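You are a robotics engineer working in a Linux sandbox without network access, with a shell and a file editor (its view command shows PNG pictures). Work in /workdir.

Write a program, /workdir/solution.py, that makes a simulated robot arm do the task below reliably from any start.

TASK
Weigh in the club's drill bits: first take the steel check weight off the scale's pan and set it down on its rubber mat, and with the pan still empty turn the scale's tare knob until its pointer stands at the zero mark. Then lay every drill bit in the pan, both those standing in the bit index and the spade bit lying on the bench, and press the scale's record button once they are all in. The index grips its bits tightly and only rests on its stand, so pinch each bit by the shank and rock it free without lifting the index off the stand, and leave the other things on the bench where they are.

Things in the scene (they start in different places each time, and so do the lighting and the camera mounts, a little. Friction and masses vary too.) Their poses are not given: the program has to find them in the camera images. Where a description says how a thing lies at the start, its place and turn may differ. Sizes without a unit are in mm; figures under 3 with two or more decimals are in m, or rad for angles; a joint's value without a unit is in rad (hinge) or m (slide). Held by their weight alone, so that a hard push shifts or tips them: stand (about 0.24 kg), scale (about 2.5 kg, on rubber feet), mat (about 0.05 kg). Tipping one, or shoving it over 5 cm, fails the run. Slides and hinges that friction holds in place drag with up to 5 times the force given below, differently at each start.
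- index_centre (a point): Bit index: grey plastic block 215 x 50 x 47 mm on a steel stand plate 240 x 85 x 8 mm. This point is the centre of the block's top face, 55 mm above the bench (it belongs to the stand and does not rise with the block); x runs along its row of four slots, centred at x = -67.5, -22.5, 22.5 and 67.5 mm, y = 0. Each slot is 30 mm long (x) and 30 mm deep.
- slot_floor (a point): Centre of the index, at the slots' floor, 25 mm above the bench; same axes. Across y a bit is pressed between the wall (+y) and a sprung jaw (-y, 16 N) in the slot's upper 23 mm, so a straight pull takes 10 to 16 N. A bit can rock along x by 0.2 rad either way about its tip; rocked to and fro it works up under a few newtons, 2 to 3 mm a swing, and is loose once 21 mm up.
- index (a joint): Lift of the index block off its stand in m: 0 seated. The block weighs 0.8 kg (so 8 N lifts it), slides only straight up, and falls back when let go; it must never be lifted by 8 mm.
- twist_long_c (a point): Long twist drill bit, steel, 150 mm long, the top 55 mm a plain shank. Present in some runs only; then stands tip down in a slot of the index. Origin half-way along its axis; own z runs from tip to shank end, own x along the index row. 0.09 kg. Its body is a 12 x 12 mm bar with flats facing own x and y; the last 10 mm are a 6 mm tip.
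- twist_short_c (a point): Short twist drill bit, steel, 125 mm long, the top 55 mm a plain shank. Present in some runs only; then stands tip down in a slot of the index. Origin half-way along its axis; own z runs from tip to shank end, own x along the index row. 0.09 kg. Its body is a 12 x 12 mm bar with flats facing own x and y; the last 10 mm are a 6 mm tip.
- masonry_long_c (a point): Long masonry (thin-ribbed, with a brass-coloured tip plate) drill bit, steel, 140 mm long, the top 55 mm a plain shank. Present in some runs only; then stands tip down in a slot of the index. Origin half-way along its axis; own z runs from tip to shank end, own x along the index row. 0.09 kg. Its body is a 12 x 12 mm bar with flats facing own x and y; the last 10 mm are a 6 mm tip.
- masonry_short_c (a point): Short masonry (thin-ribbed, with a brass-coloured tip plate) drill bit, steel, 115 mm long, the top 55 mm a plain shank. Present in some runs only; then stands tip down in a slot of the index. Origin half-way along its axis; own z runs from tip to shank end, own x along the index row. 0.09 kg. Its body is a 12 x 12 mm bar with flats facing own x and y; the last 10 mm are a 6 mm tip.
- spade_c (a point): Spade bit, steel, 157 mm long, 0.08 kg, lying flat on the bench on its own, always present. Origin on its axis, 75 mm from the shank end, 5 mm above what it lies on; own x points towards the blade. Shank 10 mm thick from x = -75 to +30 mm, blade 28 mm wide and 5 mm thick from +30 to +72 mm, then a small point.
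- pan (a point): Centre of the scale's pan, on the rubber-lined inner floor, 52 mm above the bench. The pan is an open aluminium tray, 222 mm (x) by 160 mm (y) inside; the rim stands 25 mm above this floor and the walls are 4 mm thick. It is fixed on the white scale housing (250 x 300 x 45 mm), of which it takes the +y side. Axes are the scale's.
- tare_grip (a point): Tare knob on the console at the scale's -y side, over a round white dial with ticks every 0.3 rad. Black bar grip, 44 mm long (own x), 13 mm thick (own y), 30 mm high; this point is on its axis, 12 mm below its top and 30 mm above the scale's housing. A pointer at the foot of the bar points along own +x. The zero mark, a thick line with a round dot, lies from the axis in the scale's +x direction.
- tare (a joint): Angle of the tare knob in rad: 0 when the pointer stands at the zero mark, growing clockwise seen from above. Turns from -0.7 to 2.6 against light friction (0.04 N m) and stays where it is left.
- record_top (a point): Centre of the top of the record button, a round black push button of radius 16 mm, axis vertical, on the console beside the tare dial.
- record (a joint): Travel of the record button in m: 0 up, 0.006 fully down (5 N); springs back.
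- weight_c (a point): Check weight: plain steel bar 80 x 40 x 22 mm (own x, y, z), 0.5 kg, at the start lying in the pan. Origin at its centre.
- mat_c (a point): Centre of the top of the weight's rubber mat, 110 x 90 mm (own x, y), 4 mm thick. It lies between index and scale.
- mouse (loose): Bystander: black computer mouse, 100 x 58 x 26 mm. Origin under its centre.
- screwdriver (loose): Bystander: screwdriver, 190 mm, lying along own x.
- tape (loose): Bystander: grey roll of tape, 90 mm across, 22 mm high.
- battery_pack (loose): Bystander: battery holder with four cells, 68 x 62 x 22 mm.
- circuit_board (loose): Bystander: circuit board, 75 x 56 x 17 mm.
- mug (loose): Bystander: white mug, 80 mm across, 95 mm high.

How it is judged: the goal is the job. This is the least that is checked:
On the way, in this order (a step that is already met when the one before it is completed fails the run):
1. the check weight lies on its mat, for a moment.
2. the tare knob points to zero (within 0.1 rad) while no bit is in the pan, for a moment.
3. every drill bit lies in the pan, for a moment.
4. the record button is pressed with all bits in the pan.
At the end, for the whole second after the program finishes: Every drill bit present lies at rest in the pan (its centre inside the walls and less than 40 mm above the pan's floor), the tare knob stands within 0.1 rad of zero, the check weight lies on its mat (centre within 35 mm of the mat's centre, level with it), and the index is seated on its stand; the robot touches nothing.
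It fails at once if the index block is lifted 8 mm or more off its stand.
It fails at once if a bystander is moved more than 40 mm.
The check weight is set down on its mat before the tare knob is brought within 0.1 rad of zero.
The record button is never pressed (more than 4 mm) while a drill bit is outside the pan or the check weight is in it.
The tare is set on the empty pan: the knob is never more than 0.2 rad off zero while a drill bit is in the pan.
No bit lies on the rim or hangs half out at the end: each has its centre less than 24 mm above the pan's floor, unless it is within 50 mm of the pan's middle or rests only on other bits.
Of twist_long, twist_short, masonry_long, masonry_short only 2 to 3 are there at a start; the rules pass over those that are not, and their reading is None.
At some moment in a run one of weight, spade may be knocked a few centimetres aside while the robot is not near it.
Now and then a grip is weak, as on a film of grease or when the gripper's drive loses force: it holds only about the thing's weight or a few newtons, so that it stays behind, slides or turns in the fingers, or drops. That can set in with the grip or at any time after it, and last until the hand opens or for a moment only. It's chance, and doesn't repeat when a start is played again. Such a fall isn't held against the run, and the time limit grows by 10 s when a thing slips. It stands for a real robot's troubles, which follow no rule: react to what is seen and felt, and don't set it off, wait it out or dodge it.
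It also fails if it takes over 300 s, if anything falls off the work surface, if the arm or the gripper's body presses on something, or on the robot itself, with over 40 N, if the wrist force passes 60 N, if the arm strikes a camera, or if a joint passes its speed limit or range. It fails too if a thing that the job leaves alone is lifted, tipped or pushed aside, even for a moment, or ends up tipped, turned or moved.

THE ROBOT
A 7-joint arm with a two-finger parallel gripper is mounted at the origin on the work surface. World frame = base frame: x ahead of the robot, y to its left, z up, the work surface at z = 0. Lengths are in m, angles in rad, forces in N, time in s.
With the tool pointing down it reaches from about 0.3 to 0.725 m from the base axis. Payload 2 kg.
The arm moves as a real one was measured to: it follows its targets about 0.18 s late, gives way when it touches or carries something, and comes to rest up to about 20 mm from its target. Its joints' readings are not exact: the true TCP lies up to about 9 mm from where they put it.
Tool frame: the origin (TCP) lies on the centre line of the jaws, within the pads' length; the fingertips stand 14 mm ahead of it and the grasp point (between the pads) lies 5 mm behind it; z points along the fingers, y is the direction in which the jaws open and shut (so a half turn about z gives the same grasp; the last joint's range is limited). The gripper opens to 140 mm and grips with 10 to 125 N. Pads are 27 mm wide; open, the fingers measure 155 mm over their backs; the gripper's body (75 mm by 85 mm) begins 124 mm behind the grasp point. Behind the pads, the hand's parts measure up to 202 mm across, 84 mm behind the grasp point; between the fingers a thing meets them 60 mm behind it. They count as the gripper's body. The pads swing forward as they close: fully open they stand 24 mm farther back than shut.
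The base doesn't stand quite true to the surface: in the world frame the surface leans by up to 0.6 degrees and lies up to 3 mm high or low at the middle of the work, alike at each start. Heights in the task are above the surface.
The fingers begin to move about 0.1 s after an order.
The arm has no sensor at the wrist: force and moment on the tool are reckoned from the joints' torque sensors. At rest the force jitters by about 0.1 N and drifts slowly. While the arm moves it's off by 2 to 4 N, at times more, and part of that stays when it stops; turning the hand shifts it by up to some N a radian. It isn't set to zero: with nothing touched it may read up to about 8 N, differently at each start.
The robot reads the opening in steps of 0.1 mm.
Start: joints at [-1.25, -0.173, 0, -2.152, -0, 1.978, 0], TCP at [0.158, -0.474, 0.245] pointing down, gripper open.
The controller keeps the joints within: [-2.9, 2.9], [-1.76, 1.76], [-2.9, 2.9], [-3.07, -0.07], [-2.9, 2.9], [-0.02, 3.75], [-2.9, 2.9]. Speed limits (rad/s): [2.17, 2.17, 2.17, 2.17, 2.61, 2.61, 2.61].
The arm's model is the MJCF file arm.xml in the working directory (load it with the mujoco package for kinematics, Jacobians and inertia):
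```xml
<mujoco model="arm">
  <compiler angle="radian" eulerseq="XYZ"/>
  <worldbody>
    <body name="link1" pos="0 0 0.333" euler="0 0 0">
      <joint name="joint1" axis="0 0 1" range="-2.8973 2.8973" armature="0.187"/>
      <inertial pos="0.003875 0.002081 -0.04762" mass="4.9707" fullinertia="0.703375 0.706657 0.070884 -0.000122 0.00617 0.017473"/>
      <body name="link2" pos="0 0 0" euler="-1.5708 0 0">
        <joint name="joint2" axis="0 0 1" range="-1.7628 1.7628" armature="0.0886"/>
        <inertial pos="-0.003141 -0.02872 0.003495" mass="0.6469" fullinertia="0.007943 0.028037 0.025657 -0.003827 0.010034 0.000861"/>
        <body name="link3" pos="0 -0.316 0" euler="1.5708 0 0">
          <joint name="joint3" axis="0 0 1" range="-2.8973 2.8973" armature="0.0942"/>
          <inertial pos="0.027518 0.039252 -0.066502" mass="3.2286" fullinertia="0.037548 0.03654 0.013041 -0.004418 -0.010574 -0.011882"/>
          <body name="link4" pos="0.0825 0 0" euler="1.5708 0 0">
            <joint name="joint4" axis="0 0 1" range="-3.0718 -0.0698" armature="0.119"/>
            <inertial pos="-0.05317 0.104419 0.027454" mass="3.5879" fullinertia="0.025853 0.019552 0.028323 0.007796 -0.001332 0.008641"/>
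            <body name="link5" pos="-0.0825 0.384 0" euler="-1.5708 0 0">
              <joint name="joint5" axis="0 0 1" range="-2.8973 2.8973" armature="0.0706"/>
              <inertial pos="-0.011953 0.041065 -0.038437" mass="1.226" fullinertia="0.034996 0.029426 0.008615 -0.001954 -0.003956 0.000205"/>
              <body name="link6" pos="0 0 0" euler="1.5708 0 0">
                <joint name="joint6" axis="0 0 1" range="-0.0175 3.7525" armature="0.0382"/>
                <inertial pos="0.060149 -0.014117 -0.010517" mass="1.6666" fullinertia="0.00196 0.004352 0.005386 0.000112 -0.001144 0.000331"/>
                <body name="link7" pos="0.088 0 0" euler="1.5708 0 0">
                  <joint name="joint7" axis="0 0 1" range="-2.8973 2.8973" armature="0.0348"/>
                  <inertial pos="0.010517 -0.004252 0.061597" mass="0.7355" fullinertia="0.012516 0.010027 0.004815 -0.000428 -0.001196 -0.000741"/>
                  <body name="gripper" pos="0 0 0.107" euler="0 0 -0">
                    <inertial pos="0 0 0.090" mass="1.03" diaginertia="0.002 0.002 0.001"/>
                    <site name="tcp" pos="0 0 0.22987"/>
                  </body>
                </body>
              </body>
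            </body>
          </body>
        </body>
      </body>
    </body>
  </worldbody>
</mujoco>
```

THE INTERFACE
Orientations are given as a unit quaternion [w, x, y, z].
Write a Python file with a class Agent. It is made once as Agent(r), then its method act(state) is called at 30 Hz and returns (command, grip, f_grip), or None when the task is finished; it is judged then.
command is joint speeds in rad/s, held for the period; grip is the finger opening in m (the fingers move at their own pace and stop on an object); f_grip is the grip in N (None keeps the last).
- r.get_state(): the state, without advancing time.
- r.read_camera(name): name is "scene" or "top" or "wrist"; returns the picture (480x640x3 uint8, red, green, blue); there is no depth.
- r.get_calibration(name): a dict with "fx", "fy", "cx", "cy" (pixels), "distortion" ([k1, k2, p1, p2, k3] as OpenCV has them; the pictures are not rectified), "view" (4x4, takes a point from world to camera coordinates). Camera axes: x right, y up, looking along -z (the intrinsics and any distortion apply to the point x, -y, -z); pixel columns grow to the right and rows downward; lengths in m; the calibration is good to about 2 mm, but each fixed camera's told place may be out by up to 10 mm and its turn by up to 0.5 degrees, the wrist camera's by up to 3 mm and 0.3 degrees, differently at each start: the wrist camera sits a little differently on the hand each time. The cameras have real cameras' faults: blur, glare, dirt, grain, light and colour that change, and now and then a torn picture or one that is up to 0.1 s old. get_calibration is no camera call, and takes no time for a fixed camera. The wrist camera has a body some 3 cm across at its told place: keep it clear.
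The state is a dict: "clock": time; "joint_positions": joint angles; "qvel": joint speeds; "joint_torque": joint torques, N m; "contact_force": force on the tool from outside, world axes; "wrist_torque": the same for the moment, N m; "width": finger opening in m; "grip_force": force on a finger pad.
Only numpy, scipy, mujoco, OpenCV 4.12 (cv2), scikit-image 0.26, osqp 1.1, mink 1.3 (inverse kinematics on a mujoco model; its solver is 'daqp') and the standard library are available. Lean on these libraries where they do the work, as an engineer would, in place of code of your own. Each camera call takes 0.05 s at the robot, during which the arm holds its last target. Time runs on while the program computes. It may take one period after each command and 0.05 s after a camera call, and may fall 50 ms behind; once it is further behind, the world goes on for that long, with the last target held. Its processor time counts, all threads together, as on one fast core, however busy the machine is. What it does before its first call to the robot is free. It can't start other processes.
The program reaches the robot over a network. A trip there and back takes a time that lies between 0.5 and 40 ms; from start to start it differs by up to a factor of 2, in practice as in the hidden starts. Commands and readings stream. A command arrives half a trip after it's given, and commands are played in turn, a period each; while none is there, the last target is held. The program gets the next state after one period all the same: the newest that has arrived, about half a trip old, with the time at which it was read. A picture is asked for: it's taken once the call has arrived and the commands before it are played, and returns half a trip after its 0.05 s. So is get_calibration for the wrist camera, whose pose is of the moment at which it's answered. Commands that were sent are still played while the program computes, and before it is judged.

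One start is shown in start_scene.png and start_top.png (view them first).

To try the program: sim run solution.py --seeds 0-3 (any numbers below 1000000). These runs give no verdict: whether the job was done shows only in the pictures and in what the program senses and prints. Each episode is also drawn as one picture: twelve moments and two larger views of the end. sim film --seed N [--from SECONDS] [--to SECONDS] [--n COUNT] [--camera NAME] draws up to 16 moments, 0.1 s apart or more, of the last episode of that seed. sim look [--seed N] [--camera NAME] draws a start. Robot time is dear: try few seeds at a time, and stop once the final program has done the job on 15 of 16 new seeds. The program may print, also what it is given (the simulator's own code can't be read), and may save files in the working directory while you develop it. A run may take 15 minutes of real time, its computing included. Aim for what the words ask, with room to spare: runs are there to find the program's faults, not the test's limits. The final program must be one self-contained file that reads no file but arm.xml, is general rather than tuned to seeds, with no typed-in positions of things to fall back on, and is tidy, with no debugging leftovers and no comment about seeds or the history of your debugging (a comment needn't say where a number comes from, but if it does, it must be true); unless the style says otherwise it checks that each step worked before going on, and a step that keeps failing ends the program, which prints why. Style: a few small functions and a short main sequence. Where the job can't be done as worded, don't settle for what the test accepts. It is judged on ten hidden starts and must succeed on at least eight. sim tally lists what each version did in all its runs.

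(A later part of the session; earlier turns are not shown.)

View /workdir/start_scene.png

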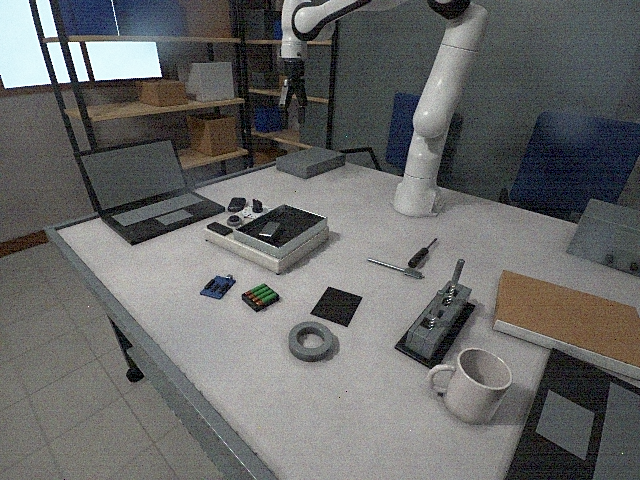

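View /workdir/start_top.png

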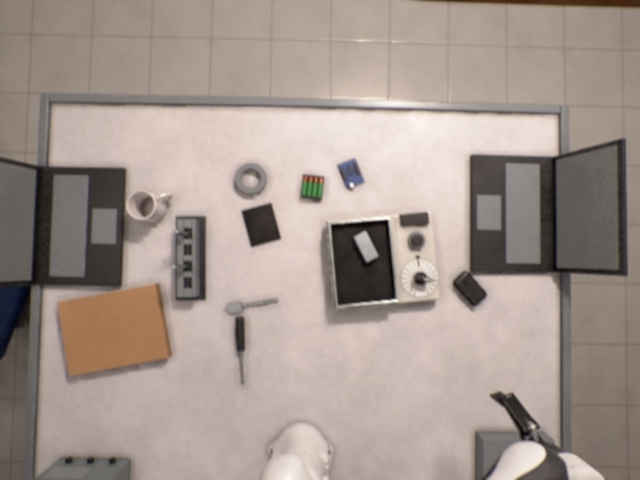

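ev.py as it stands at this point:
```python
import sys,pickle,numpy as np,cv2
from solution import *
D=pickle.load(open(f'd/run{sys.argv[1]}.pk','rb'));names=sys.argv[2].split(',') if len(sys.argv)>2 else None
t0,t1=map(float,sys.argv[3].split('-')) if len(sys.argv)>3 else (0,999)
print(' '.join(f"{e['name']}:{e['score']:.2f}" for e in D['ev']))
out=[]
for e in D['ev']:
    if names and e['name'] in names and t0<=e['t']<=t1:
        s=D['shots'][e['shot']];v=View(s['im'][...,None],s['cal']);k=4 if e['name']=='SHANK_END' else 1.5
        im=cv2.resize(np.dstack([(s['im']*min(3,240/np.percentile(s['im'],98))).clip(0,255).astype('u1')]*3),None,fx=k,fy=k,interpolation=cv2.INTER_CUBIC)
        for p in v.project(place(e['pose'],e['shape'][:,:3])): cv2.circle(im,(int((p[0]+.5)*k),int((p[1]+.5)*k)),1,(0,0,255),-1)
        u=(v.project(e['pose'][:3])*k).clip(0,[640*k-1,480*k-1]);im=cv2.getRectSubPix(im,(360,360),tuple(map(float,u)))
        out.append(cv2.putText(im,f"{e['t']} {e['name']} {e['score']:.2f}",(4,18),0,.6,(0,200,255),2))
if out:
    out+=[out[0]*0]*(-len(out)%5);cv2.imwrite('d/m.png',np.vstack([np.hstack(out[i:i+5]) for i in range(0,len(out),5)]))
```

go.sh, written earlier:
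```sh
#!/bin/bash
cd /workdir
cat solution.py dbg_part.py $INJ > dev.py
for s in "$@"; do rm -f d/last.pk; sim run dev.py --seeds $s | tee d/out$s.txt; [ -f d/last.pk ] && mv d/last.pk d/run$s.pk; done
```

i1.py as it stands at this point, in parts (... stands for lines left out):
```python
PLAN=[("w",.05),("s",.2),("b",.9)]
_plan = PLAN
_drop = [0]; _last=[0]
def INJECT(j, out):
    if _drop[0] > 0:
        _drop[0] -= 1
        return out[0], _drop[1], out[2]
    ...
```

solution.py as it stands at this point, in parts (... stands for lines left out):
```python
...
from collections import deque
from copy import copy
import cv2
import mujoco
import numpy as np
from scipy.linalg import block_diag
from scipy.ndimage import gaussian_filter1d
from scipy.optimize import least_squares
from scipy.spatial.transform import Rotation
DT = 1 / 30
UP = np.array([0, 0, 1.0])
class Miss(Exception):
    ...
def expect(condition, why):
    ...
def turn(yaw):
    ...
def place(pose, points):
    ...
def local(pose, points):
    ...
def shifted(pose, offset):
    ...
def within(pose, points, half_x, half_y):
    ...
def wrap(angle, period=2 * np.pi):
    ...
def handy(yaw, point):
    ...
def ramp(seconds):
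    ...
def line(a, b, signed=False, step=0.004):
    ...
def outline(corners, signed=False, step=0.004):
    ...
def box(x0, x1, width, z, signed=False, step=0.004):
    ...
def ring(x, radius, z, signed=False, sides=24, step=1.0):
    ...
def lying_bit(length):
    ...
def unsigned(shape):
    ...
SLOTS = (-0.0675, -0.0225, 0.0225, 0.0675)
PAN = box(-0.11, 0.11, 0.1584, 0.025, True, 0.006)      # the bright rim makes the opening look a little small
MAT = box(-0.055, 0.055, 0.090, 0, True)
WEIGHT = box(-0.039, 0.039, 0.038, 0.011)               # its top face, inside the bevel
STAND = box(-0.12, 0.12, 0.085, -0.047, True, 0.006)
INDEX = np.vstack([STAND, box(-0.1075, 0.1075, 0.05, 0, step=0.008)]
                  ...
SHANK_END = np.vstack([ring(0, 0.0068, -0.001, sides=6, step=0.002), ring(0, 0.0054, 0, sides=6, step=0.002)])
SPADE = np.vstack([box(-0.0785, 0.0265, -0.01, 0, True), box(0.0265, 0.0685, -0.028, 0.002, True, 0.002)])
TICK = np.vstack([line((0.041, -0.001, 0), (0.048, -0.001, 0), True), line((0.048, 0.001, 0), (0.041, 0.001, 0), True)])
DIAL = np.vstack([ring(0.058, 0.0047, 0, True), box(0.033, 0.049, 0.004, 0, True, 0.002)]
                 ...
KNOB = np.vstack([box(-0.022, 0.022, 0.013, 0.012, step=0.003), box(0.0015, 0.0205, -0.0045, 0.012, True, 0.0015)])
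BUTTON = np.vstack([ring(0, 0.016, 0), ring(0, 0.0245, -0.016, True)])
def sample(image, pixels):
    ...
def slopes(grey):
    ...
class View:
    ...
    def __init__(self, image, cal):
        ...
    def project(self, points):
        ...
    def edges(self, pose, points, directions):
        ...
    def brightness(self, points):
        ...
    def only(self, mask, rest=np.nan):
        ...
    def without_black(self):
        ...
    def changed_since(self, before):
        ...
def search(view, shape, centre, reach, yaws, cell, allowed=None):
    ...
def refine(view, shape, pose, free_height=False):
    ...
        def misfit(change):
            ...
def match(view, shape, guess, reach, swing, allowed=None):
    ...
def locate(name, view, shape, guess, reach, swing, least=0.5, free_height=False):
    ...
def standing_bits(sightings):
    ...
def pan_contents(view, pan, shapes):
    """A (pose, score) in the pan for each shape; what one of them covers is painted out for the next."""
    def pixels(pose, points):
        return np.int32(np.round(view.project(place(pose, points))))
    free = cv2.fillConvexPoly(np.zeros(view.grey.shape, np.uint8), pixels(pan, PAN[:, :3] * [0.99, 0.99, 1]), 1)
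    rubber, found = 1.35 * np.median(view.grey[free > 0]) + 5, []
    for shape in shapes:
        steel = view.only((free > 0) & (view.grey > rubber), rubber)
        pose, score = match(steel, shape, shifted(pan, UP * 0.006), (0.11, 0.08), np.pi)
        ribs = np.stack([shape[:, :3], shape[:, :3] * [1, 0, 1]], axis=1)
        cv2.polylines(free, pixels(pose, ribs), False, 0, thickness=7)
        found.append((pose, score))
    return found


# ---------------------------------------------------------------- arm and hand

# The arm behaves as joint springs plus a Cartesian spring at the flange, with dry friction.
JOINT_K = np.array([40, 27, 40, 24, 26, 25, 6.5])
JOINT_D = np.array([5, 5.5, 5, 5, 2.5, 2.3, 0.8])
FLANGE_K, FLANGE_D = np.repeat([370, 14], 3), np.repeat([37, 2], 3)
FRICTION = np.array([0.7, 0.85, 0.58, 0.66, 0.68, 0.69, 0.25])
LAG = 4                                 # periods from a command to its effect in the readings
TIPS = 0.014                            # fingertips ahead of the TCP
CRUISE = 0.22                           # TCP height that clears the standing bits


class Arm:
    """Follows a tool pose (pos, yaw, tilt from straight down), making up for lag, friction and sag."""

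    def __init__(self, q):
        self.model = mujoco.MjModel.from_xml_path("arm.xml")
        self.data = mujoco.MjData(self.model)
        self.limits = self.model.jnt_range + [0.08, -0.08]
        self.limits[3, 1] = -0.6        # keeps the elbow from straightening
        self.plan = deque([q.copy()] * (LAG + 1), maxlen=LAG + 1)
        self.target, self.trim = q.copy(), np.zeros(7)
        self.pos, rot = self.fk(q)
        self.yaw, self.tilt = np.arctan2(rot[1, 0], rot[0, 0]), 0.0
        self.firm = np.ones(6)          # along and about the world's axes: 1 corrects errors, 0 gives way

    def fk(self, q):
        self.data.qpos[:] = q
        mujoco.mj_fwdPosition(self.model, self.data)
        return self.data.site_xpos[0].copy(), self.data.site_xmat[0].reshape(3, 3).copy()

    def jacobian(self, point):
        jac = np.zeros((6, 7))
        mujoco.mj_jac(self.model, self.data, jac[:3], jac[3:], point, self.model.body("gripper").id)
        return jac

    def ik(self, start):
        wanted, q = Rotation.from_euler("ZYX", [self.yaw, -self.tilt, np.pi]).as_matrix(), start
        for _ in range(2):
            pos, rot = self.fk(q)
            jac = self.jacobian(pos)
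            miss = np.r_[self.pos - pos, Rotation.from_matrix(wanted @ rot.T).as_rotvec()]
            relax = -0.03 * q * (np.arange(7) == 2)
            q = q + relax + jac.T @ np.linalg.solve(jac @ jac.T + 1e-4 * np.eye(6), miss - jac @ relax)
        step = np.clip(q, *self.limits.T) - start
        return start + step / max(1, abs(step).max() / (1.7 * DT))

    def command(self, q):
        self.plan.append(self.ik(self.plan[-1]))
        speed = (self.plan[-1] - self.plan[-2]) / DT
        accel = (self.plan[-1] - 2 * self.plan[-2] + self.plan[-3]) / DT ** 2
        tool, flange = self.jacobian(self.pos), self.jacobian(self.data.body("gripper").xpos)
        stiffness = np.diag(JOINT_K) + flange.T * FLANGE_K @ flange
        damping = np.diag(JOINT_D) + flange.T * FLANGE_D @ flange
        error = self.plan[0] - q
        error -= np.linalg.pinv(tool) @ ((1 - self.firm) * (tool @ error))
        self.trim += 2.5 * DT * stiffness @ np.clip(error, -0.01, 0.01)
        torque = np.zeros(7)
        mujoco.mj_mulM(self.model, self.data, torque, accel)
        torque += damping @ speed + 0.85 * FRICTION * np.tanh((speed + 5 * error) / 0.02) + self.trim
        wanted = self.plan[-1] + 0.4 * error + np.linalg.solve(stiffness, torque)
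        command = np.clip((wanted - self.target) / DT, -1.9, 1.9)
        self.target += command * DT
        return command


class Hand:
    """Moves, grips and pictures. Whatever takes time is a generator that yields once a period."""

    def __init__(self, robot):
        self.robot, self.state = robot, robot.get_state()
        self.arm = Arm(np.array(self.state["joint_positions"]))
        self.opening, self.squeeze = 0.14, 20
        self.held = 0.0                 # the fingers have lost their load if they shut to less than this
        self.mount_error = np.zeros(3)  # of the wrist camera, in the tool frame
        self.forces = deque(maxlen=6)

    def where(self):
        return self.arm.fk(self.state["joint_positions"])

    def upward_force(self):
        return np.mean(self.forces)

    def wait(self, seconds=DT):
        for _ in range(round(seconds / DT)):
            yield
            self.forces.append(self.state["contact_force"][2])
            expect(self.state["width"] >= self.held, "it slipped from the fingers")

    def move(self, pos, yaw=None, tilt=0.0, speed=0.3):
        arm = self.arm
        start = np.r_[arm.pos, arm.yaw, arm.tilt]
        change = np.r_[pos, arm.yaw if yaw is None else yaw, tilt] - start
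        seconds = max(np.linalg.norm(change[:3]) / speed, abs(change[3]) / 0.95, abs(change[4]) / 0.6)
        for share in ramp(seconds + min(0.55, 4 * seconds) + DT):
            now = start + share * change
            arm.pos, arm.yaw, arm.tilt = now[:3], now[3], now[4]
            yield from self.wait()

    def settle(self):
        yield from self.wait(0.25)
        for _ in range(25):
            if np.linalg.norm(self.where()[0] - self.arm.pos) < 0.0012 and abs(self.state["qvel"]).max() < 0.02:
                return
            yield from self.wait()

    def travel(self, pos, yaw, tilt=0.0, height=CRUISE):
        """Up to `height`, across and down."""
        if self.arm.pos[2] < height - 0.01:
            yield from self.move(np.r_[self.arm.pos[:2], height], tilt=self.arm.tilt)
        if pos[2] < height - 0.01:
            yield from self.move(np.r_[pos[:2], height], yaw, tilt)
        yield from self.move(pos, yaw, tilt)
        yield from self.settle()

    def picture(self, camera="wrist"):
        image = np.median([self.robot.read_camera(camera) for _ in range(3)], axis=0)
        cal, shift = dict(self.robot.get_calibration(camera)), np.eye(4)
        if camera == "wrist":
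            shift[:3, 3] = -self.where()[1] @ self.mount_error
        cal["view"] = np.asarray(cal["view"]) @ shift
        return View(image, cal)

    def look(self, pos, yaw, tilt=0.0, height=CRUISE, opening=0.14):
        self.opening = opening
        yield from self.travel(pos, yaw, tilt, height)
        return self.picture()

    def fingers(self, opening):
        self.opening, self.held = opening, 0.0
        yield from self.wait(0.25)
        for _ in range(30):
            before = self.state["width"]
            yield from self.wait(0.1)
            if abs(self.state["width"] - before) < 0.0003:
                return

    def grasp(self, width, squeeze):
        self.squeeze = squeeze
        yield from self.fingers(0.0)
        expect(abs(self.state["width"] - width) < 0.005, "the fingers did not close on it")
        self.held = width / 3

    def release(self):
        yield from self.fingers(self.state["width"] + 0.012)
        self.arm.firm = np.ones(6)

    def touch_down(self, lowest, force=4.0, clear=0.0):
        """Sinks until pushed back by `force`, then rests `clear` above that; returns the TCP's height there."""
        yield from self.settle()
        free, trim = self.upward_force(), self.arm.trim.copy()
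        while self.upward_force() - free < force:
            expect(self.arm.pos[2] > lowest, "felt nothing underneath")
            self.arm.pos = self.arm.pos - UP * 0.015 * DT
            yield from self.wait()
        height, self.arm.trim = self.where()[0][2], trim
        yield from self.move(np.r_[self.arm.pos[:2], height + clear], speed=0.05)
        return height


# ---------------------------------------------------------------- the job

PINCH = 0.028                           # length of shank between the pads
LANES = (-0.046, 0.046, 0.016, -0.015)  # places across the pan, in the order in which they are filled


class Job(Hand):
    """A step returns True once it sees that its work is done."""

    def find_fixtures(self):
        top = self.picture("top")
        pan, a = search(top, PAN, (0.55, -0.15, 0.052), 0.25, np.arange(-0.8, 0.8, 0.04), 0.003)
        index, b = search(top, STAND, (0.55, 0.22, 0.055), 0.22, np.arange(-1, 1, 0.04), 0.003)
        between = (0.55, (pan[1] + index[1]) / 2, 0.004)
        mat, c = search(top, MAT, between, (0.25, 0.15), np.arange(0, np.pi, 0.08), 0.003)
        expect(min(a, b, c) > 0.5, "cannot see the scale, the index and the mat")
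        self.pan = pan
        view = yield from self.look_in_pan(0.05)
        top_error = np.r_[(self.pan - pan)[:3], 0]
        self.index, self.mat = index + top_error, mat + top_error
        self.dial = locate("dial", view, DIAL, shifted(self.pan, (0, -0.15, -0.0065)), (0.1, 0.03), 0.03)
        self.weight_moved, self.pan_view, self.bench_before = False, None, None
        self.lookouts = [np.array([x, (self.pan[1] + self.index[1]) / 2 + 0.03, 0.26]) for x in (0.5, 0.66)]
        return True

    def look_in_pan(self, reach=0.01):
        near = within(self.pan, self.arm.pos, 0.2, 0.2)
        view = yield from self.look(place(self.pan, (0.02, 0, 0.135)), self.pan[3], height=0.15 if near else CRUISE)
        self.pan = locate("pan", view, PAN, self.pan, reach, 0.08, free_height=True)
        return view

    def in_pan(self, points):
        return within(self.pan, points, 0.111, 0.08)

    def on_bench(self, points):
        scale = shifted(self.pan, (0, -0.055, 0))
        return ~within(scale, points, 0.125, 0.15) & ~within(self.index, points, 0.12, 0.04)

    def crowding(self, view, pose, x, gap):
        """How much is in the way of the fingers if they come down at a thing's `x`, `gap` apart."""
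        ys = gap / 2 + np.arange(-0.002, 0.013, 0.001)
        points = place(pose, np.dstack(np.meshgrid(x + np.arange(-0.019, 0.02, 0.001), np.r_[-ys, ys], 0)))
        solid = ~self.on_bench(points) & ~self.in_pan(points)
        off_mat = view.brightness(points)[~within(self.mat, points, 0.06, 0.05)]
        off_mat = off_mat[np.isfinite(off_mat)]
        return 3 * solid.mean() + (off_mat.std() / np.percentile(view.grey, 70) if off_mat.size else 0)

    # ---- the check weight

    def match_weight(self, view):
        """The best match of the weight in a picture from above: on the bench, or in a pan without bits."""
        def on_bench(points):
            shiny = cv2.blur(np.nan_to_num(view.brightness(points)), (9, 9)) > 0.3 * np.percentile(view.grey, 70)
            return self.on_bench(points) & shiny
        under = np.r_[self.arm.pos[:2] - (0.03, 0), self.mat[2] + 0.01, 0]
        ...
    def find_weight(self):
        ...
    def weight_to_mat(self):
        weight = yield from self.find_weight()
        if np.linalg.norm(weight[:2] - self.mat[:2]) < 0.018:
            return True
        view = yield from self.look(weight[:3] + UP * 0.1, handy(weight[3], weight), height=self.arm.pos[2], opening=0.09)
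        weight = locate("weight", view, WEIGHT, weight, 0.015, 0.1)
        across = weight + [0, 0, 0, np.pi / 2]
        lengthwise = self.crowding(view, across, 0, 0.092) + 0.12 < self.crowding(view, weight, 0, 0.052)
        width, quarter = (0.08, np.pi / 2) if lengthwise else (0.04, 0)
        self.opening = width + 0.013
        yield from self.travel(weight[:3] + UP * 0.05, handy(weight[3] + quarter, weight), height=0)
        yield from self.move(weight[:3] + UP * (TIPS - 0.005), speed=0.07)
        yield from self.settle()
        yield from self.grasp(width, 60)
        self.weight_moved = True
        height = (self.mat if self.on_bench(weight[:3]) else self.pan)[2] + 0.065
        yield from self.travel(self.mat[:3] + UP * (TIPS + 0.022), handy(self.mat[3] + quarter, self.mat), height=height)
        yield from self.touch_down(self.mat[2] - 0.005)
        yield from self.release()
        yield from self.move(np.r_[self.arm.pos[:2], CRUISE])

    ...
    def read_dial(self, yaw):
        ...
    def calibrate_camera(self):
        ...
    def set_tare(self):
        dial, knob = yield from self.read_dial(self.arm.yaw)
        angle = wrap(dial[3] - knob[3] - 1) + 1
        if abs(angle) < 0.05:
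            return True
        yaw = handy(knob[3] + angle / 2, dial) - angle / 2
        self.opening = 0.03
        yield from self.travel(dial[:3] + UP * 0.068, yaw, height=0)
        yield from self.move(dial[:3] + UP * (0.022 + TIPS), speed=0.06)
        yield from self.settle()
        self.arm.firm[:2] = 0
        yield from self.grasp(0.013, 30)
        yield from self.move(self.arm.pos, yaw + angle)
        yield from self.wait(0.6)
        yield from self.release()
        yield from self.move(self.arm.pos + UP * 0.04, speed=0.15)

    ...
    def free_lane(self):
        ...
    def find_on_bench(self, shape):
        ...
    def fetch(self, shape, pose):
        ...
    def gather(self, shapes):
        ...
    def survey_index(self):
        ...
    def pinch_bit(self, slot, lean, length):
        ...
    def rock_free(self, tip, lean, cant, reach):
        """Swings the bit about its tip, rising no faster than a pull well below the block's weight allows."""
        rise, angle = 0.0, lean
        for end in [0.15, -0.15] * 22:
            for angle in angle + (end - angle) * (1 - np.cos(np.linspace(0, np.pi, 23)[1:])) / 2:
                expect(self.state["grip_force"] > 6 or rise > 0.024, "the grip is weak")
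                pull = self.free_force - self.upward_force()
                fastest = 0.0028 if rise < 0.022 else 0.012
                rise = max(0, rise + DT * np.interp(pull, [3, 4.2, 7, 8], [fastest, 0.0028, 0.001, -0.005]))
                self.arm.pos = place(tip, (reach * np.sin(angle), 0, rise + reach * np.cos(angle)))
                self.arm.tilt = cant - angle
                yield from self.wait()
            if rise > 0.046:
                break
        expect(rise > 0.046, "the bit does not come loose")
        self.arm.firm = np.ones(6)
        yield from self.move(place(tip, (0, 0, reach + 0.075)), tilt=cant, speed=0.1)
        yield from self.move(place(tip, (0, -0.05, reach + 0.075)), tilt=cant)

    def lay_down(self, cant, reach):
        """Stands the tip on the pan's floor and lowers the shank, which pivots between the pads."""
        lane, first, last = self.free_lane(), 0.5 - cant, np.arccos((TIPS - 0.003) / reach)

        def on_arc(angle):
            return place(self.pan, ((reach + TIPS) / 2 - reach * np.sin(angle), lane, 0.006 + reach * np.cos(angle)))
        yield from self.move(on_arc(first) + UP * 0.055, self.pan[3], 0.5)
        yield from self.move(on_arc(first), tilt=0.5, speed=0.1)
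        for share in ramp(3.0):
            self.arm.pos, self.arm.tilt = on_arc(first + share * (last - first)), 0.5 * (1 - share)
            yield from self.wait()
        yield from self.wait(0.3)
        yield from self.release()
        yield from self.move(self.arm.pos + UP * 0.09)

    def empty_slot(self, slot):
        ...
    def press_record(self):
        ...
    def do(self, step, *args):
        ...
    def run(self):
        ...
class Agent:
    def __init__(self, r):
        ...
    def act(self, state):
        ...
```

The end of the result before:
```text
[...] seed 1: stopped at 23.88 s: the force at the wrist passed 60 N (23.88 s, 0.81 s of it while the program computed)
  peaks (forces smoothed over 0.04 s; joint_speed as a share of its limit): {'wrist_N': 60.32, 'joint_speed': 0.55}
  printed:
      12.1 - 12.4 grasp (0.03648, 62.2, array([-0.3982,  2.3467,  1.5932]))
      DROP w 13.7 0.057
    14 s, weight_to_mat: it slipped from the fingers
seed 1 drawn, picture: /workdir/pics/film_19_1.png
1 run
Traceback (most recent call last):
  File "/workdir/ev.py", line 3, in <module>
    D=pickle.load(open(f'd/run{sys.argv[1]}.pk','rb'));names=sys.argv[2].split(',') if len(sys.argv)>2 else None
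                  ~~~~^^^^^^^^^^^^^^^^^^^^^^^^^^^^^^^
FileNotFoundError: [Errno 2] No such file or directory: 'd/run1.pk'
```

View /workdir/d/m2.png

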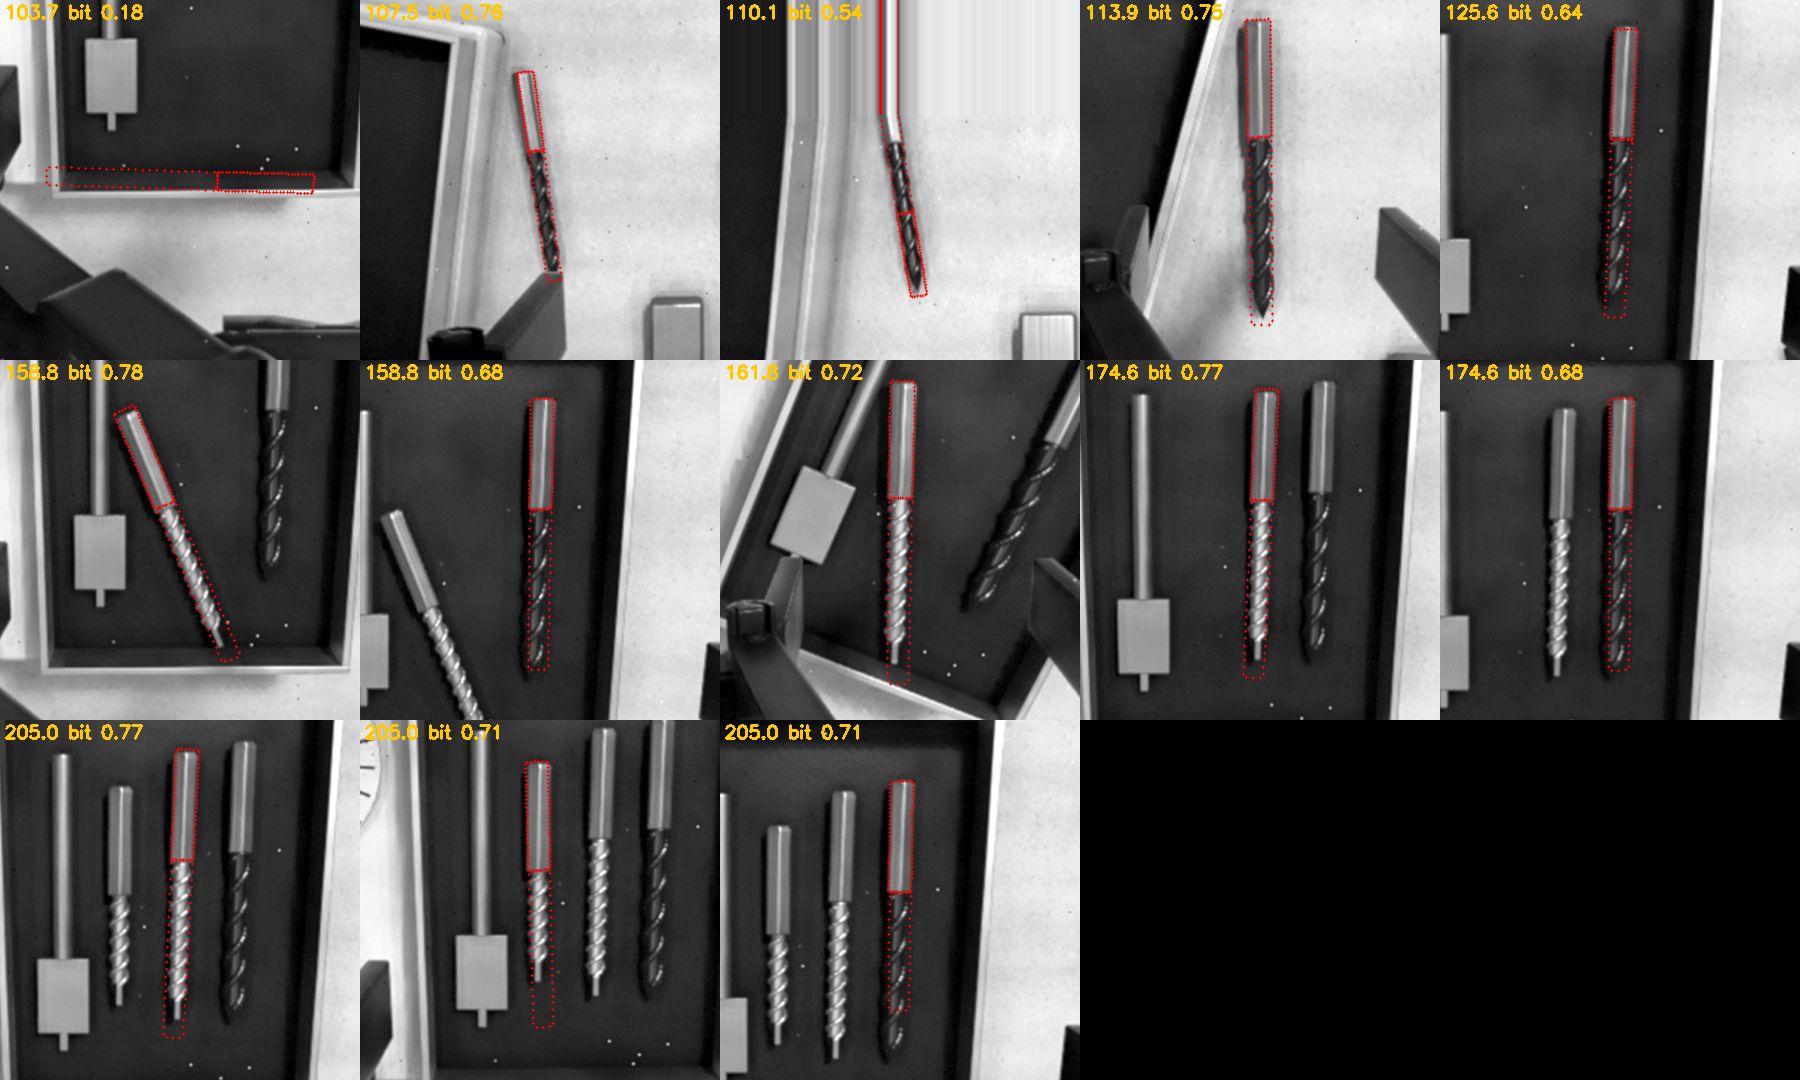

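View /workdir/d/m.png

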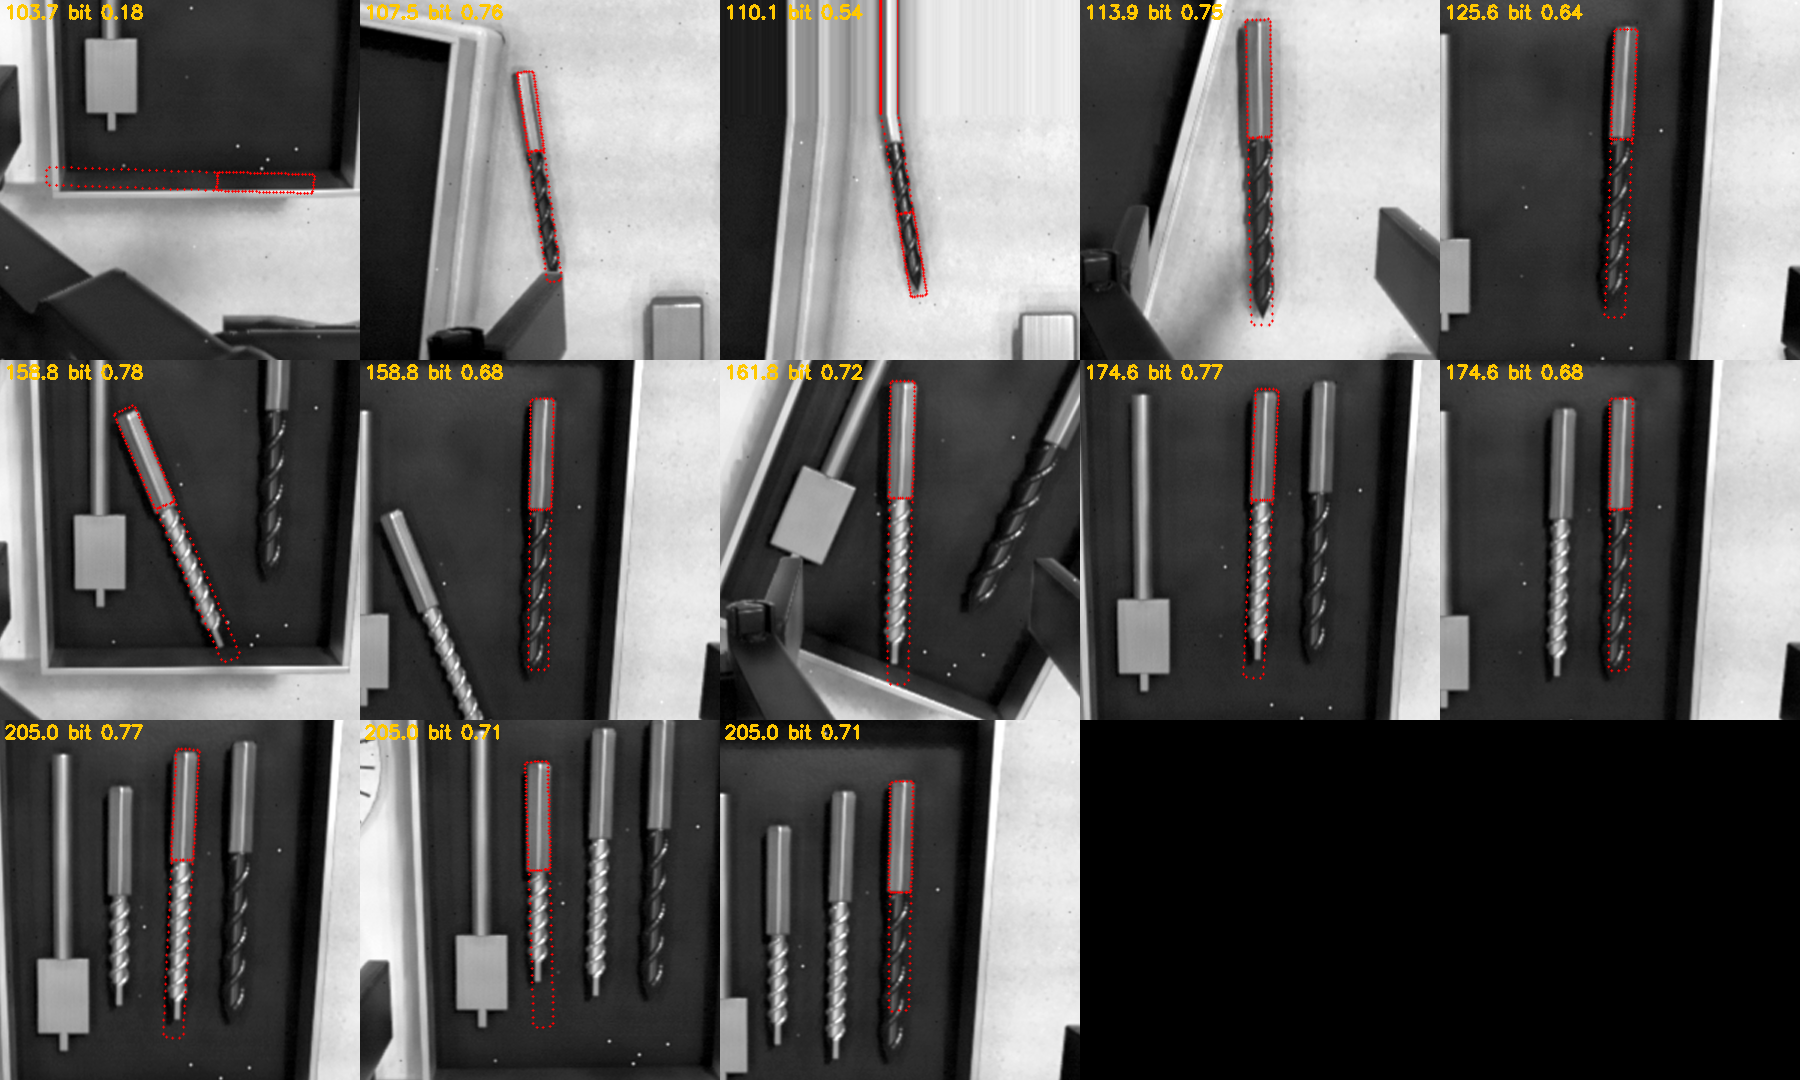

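```bash
cd /workdir; sim film --seed 1 --from 13.4 --to 23.9 --n 12 --camera wrist
```

View /workdir/pics/film_19_1.png

```text
picture: /workdir/pics/part_1_1.png
```

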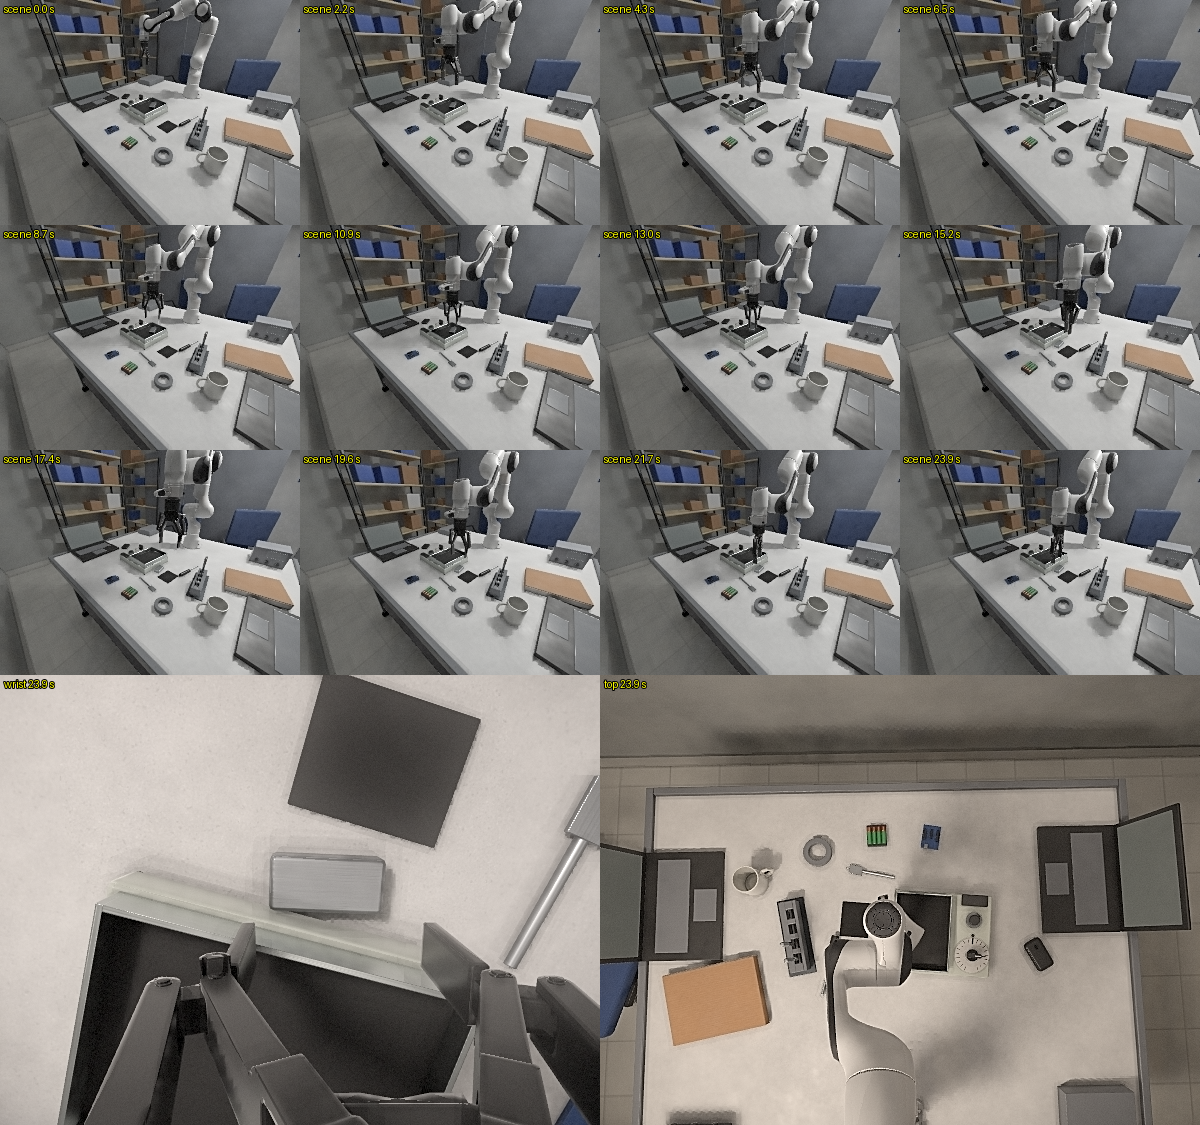

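```bash
cd /workdir; python - <<'E'
s=open('solution.py').read()
def rep(a,b):
    global s
    assert s.count(a)==1,a
    s=s.replace(a,b)
rep('''        self.plan = deque([q.copy()] * (LAG + 1), maxlen=LAG + 1)
        self.target, self.trim = q.copy(), np.zeros(7)
        self.pos, rot = self.fk(q)
        self.yaw, self.tilt = np.arctan2(rot[1, 0], rot[0, 0]), 0.0
        self.firm = np.ones(6)          # along and about the world's axes: 1 corrects errors, 0 gives way
''','''        self.target, self.yaw = q.copy(), q[0]
        self.stop_at(q)

    def stop_at(self, q):
        self.plan = deque([q.copy()] * (LAG + 1), maxlen=LAG + 1)
        self.pos, rot = self.fk(q)
        self.yaw += wrap(np.arctan2(rot[1, 0], rot[0, 0]) - self.yaw)
        self.tilt = np.arcsin(rot[2, 0])
        self.trim = np.zeros(7)
        self.firm = np.ones(6)          # along and about the world's axes: 1 corrects errors, 0 gives way
''')
rep('''        self.forces = deque(maxlen=6)
''','''        self.forces = deque([0.0], maxlen=6)
        self.force_zero = self.state["contact_force"][2]
''')
rep('self.forces.append(self.state["contact_force"][2])','self.forces.append(self.state["contact_force"][2] - self.force_zero)')
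rep('''    def move(self, pos, yaw=None''','''    def aim(self, pos, yaw, tilt):
        """One period of a motion, which ends at once if the hand runs into something."""
        self.arm.pos, self.arm.yaw, self.arm.tilt = pos, yaw, tilt
        yield from self.wait()
        behind = np.linalg.norm(self.arm.fk(self.arm.plan[0])[0] - self.where()[0])
        expect(self.upward_force() < 22 and behind < 0.03, "the hand ran into something")

    def move(self, pos, yaw=None''')
rep('''            arm.pos, arm.yaw, arm.tilt = now[:3], now[3], now[4]
            yield from self.wait()
''','''            yield from self.aim(now[:3], now[3], now[4])
''')
rep('''            self.arm.pos = self.arm.pos - UP * 0.015 * DT
            yield from self.wait()
''','''            yield from self.aim(self.arm.pos - UP * 0.015 * DT, self.arm.yaw, 0.0)
''')
rep('''                self.arm.pos = place(tip, (reach * np.sin(angle), 0, rise + reach * np.cos(angle)))
                self.arm.tilt = cant - angle
                yield from self.wait()
''','''                pos = place(tip, (reach * np.sin(angle), 0, rise + reach * np.cos(angle)))
                yield from self.aim(pos, tip[3], cant - angle)
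''')
rep('''            self.arm.pos, self.arm.tilt = on_arc(first + share * (last - first)), 0.5 * (1 - share)
            yield from self.wait()
''','''            yield from self.aim(on_arc(first + share * (last - first)), self.pan[3], 0.5 * (1 - share))
''')
rep('''{why}")
                yield from self.release()
''','''{why}")
                self.arm.stop_at(np.array(self.state["joint_positions"]))
                yield from self.release()
''')
a=s.index('    def crowding');b=s.index('    # ---- the check weight')
s=s[:a]+'''    def crowding(self, view, pose, x, gap):
        """How much is in the way of the fingers if they come down at a thing's `x`, `gap` apart."""
        def beside(depth):
            ys = gap / 2 + np.arange(-0.002, depth, 0.001)
            return place(pose, np.dstack(np.meshgrid(x + np.arange(-0.019, 0.02, 0.001), np.r_[-ys, ys], 0)))
        pads, knuckles = beside(0.013), beside(0.03)
        room = self.on_bench(knuckles) if self.on_bench(pose[:3]) else self.in_pan(pads)
        seen = view.brightness(pads)
        seen = seen[np.isfinite(seen) & ~within(self.mat, pads, 0.06, 0.05)]
        return 5 * (1 - room.mean()) + (seen.std() / np.percentile(view.grey, 70) if seen.size else 0)

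'''+s[b:]
a=s.index('        across = weight + [0');b=s.index('        yield from self.touch_down(self.mat[2] - 0.005)')
s=s[:a]+'''        grips = [(width, quarter, x) for width, quarter in ((0.04, 0), (0.08, np.pi / 2)) for x in (0, -0.012, 0.012)]
        width, quarter, x = min(grips, key=lambda g: 3 * (g[0] + abs(g[2]))
                                + self.crowding(view, weight + [0, 0, 0, g[1]], g[2], g[0] + 0.012))
        grip = shifted(weight + [0, 0, 0, quarter], (x, 0, TIPS - 0.005))
        yaw = handy(grip[3], grip)
        self.opening = width + 0.013
        yield from self.travel(grip[:3] + UP * 0.035, yaw, height=self.arm.pos[2])
        yield from self.move(grip[:3], speed=0.07)
        yield from self.settle()
        yield from self.grasp(width, 60)
        self.weight_moved = True
        mat = np.r_[self.mat[:3], handy(self.mat[3] + quarter, self.mat)]
        height = (self.mat if self.on_bench(weight[:3]) else self.pan)[2] + 0.065
        yield from self.travel(place(mat, (x * np.cos(yaw - grip[3]), 0, TIPS + 0.022)), mat[3], height=height)
'''+s[b:]
open('solution.py','w').write(s)
E
(echo 'PLAN=[("w",.05),("s",.2),("b",.9)]'; cat inj.py) > i1.py; INJ=i1.py ./go.sh 1 | grep -v "read_dial\|touch_down\|pinch_bit"; python ev.py 1 bit,WEIGHT 0-140
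```

View /workdir/d/m.png

```text
seed 1: ran (232.99 s, 11.28 s of it while the program computed)
  peaks (forces smoothed over 0.04 s; joint_speed as a share of its limit): {'wrist_N': 20.66, 'joint_speed': 0.67}
  printed:
      13.5 - 13.9 grasp (0.03648, 62.3, array([-0.9353,  2.0984,  1.5576]))
      DROP w 15.1 0.054
    16 s, weight_to_mat: it slipped from the fingers
      26.9 - 27.3 grasp (0.07558200000000001, 66.5, array([1.3027, 0.2385, 2.2357]))
      17.3 - 33.4 weight_to_mat None
      33.4 - 36.0 weight_to_mat True
      36.0 - 43.6 calibrate_camera [-0.0003 -0.0019  0.    ]
      47.2 - 47.5 grasp (0.011058, 33.5, array([1.207 , 0.057 , 1.1421]))
      43.6 - 51.6 set_tare None
      51.6 - 53.1 set_tare True
      72.7 - 73.1 grasp (0.007638000000000001, 36.7, array([ 0.992 ,  0.0404, -0.7986]))
      DROP s 74.7 0.2
    75 s, gather: it slipped from the fingers
      94.8 - 95.1 grasp (0.007638000000000001, 36.4, array([ 0.3682,  0.2712, -1.0061]))
      76.8 - 103.1 gather None
      103.1 - 104.6 gather True
      111.0 bits {-0.0675: (0.01, 0.142), -0.0225: (0.01, 0.152)}
      117.8 - 118.1 grasp (0.010830000000000001, 23.8, array([-0.8249,  1.0154,  0.8149]))
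      118.1 - 130.8 rock_free None
      DROP b 130.8 0.336
    131 s, empty_slot: it slipped from the fingers
      137.9 bits {-0.0675: (0.01, 0.142)}
    150 s, gather: the fingers did not close on it
    162 s, gather: the fingers did not close on it
    176 s, gather: the fingers did not close on it
      178.5 - 181.6 gather True
      188.8 - 189.2 grasp (0.010830000000000001, 23.9, array([-0.3463,  0.8779,  1.1503]))
      189.2 - 201.8 rock_free None
      209.0 - 210.6 gather True
      217.5 bits {}
      217.5 - 227.2 press_record True
      227.2 - 231.0 weight_to_mat True
    The weigh-in is done.
seed 1 drawn, picture: /workdir/pics/film_20_1.png
1 run
PAN:0.91 DIAL:0.92 PAN:0.99 WEIGHT:0.55 WEIGHT:0.94 WEIGHT:0.92 MAT:0.58 WEIGHT:0.84 WEIGHT:0.45 WEIGHT:0.79 MAT:0.98 WEIGHT:0.93 WEIGHT:0.45 DIAL:0.86 KNOB:0.82 DIAL:0.92 KNOB:0.81 DIAL:0.94 KNOB:0.80 DIAL:0.91 KNOB:0.74 PAN:0.99 SPADE:0.32 WEIGHT:0.92 bit:0.34 WEIGHT:0.93 bit:0.60 bit:0.63 PAN:0.99 SPADE:0.30 WEIGHT:0.92 bit:0.52 WEIGHT:0.94 bit:0.61 bit:0.63 PAN:0.99 SPADE:0.93 INDEX:0.81 INDEX:0.82 INDEX:0.91 SHANK_END:0.57 INDEX:0.84 INDEX:0.85 PAN:0.99 SPADE:0.93 bit:0.49 bit:0.76 PAN:0.99 SPADE:0.93 bit:0.38 bit:0.77 PAN:0.99 SPADE:0.93 bit:0.43 bit:0.78 PAN:0.99 SPADE:0.93 bit:0.38 INDEX:0.91 SHANK_END:0.52 PAN:0.99 SPADE:0.92 bit:0.75 bit:0.46 INDEX:0.84 INDEX:0.85 BUTTON:0.80 MAT:0.98 WEIGHT:0.94
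```

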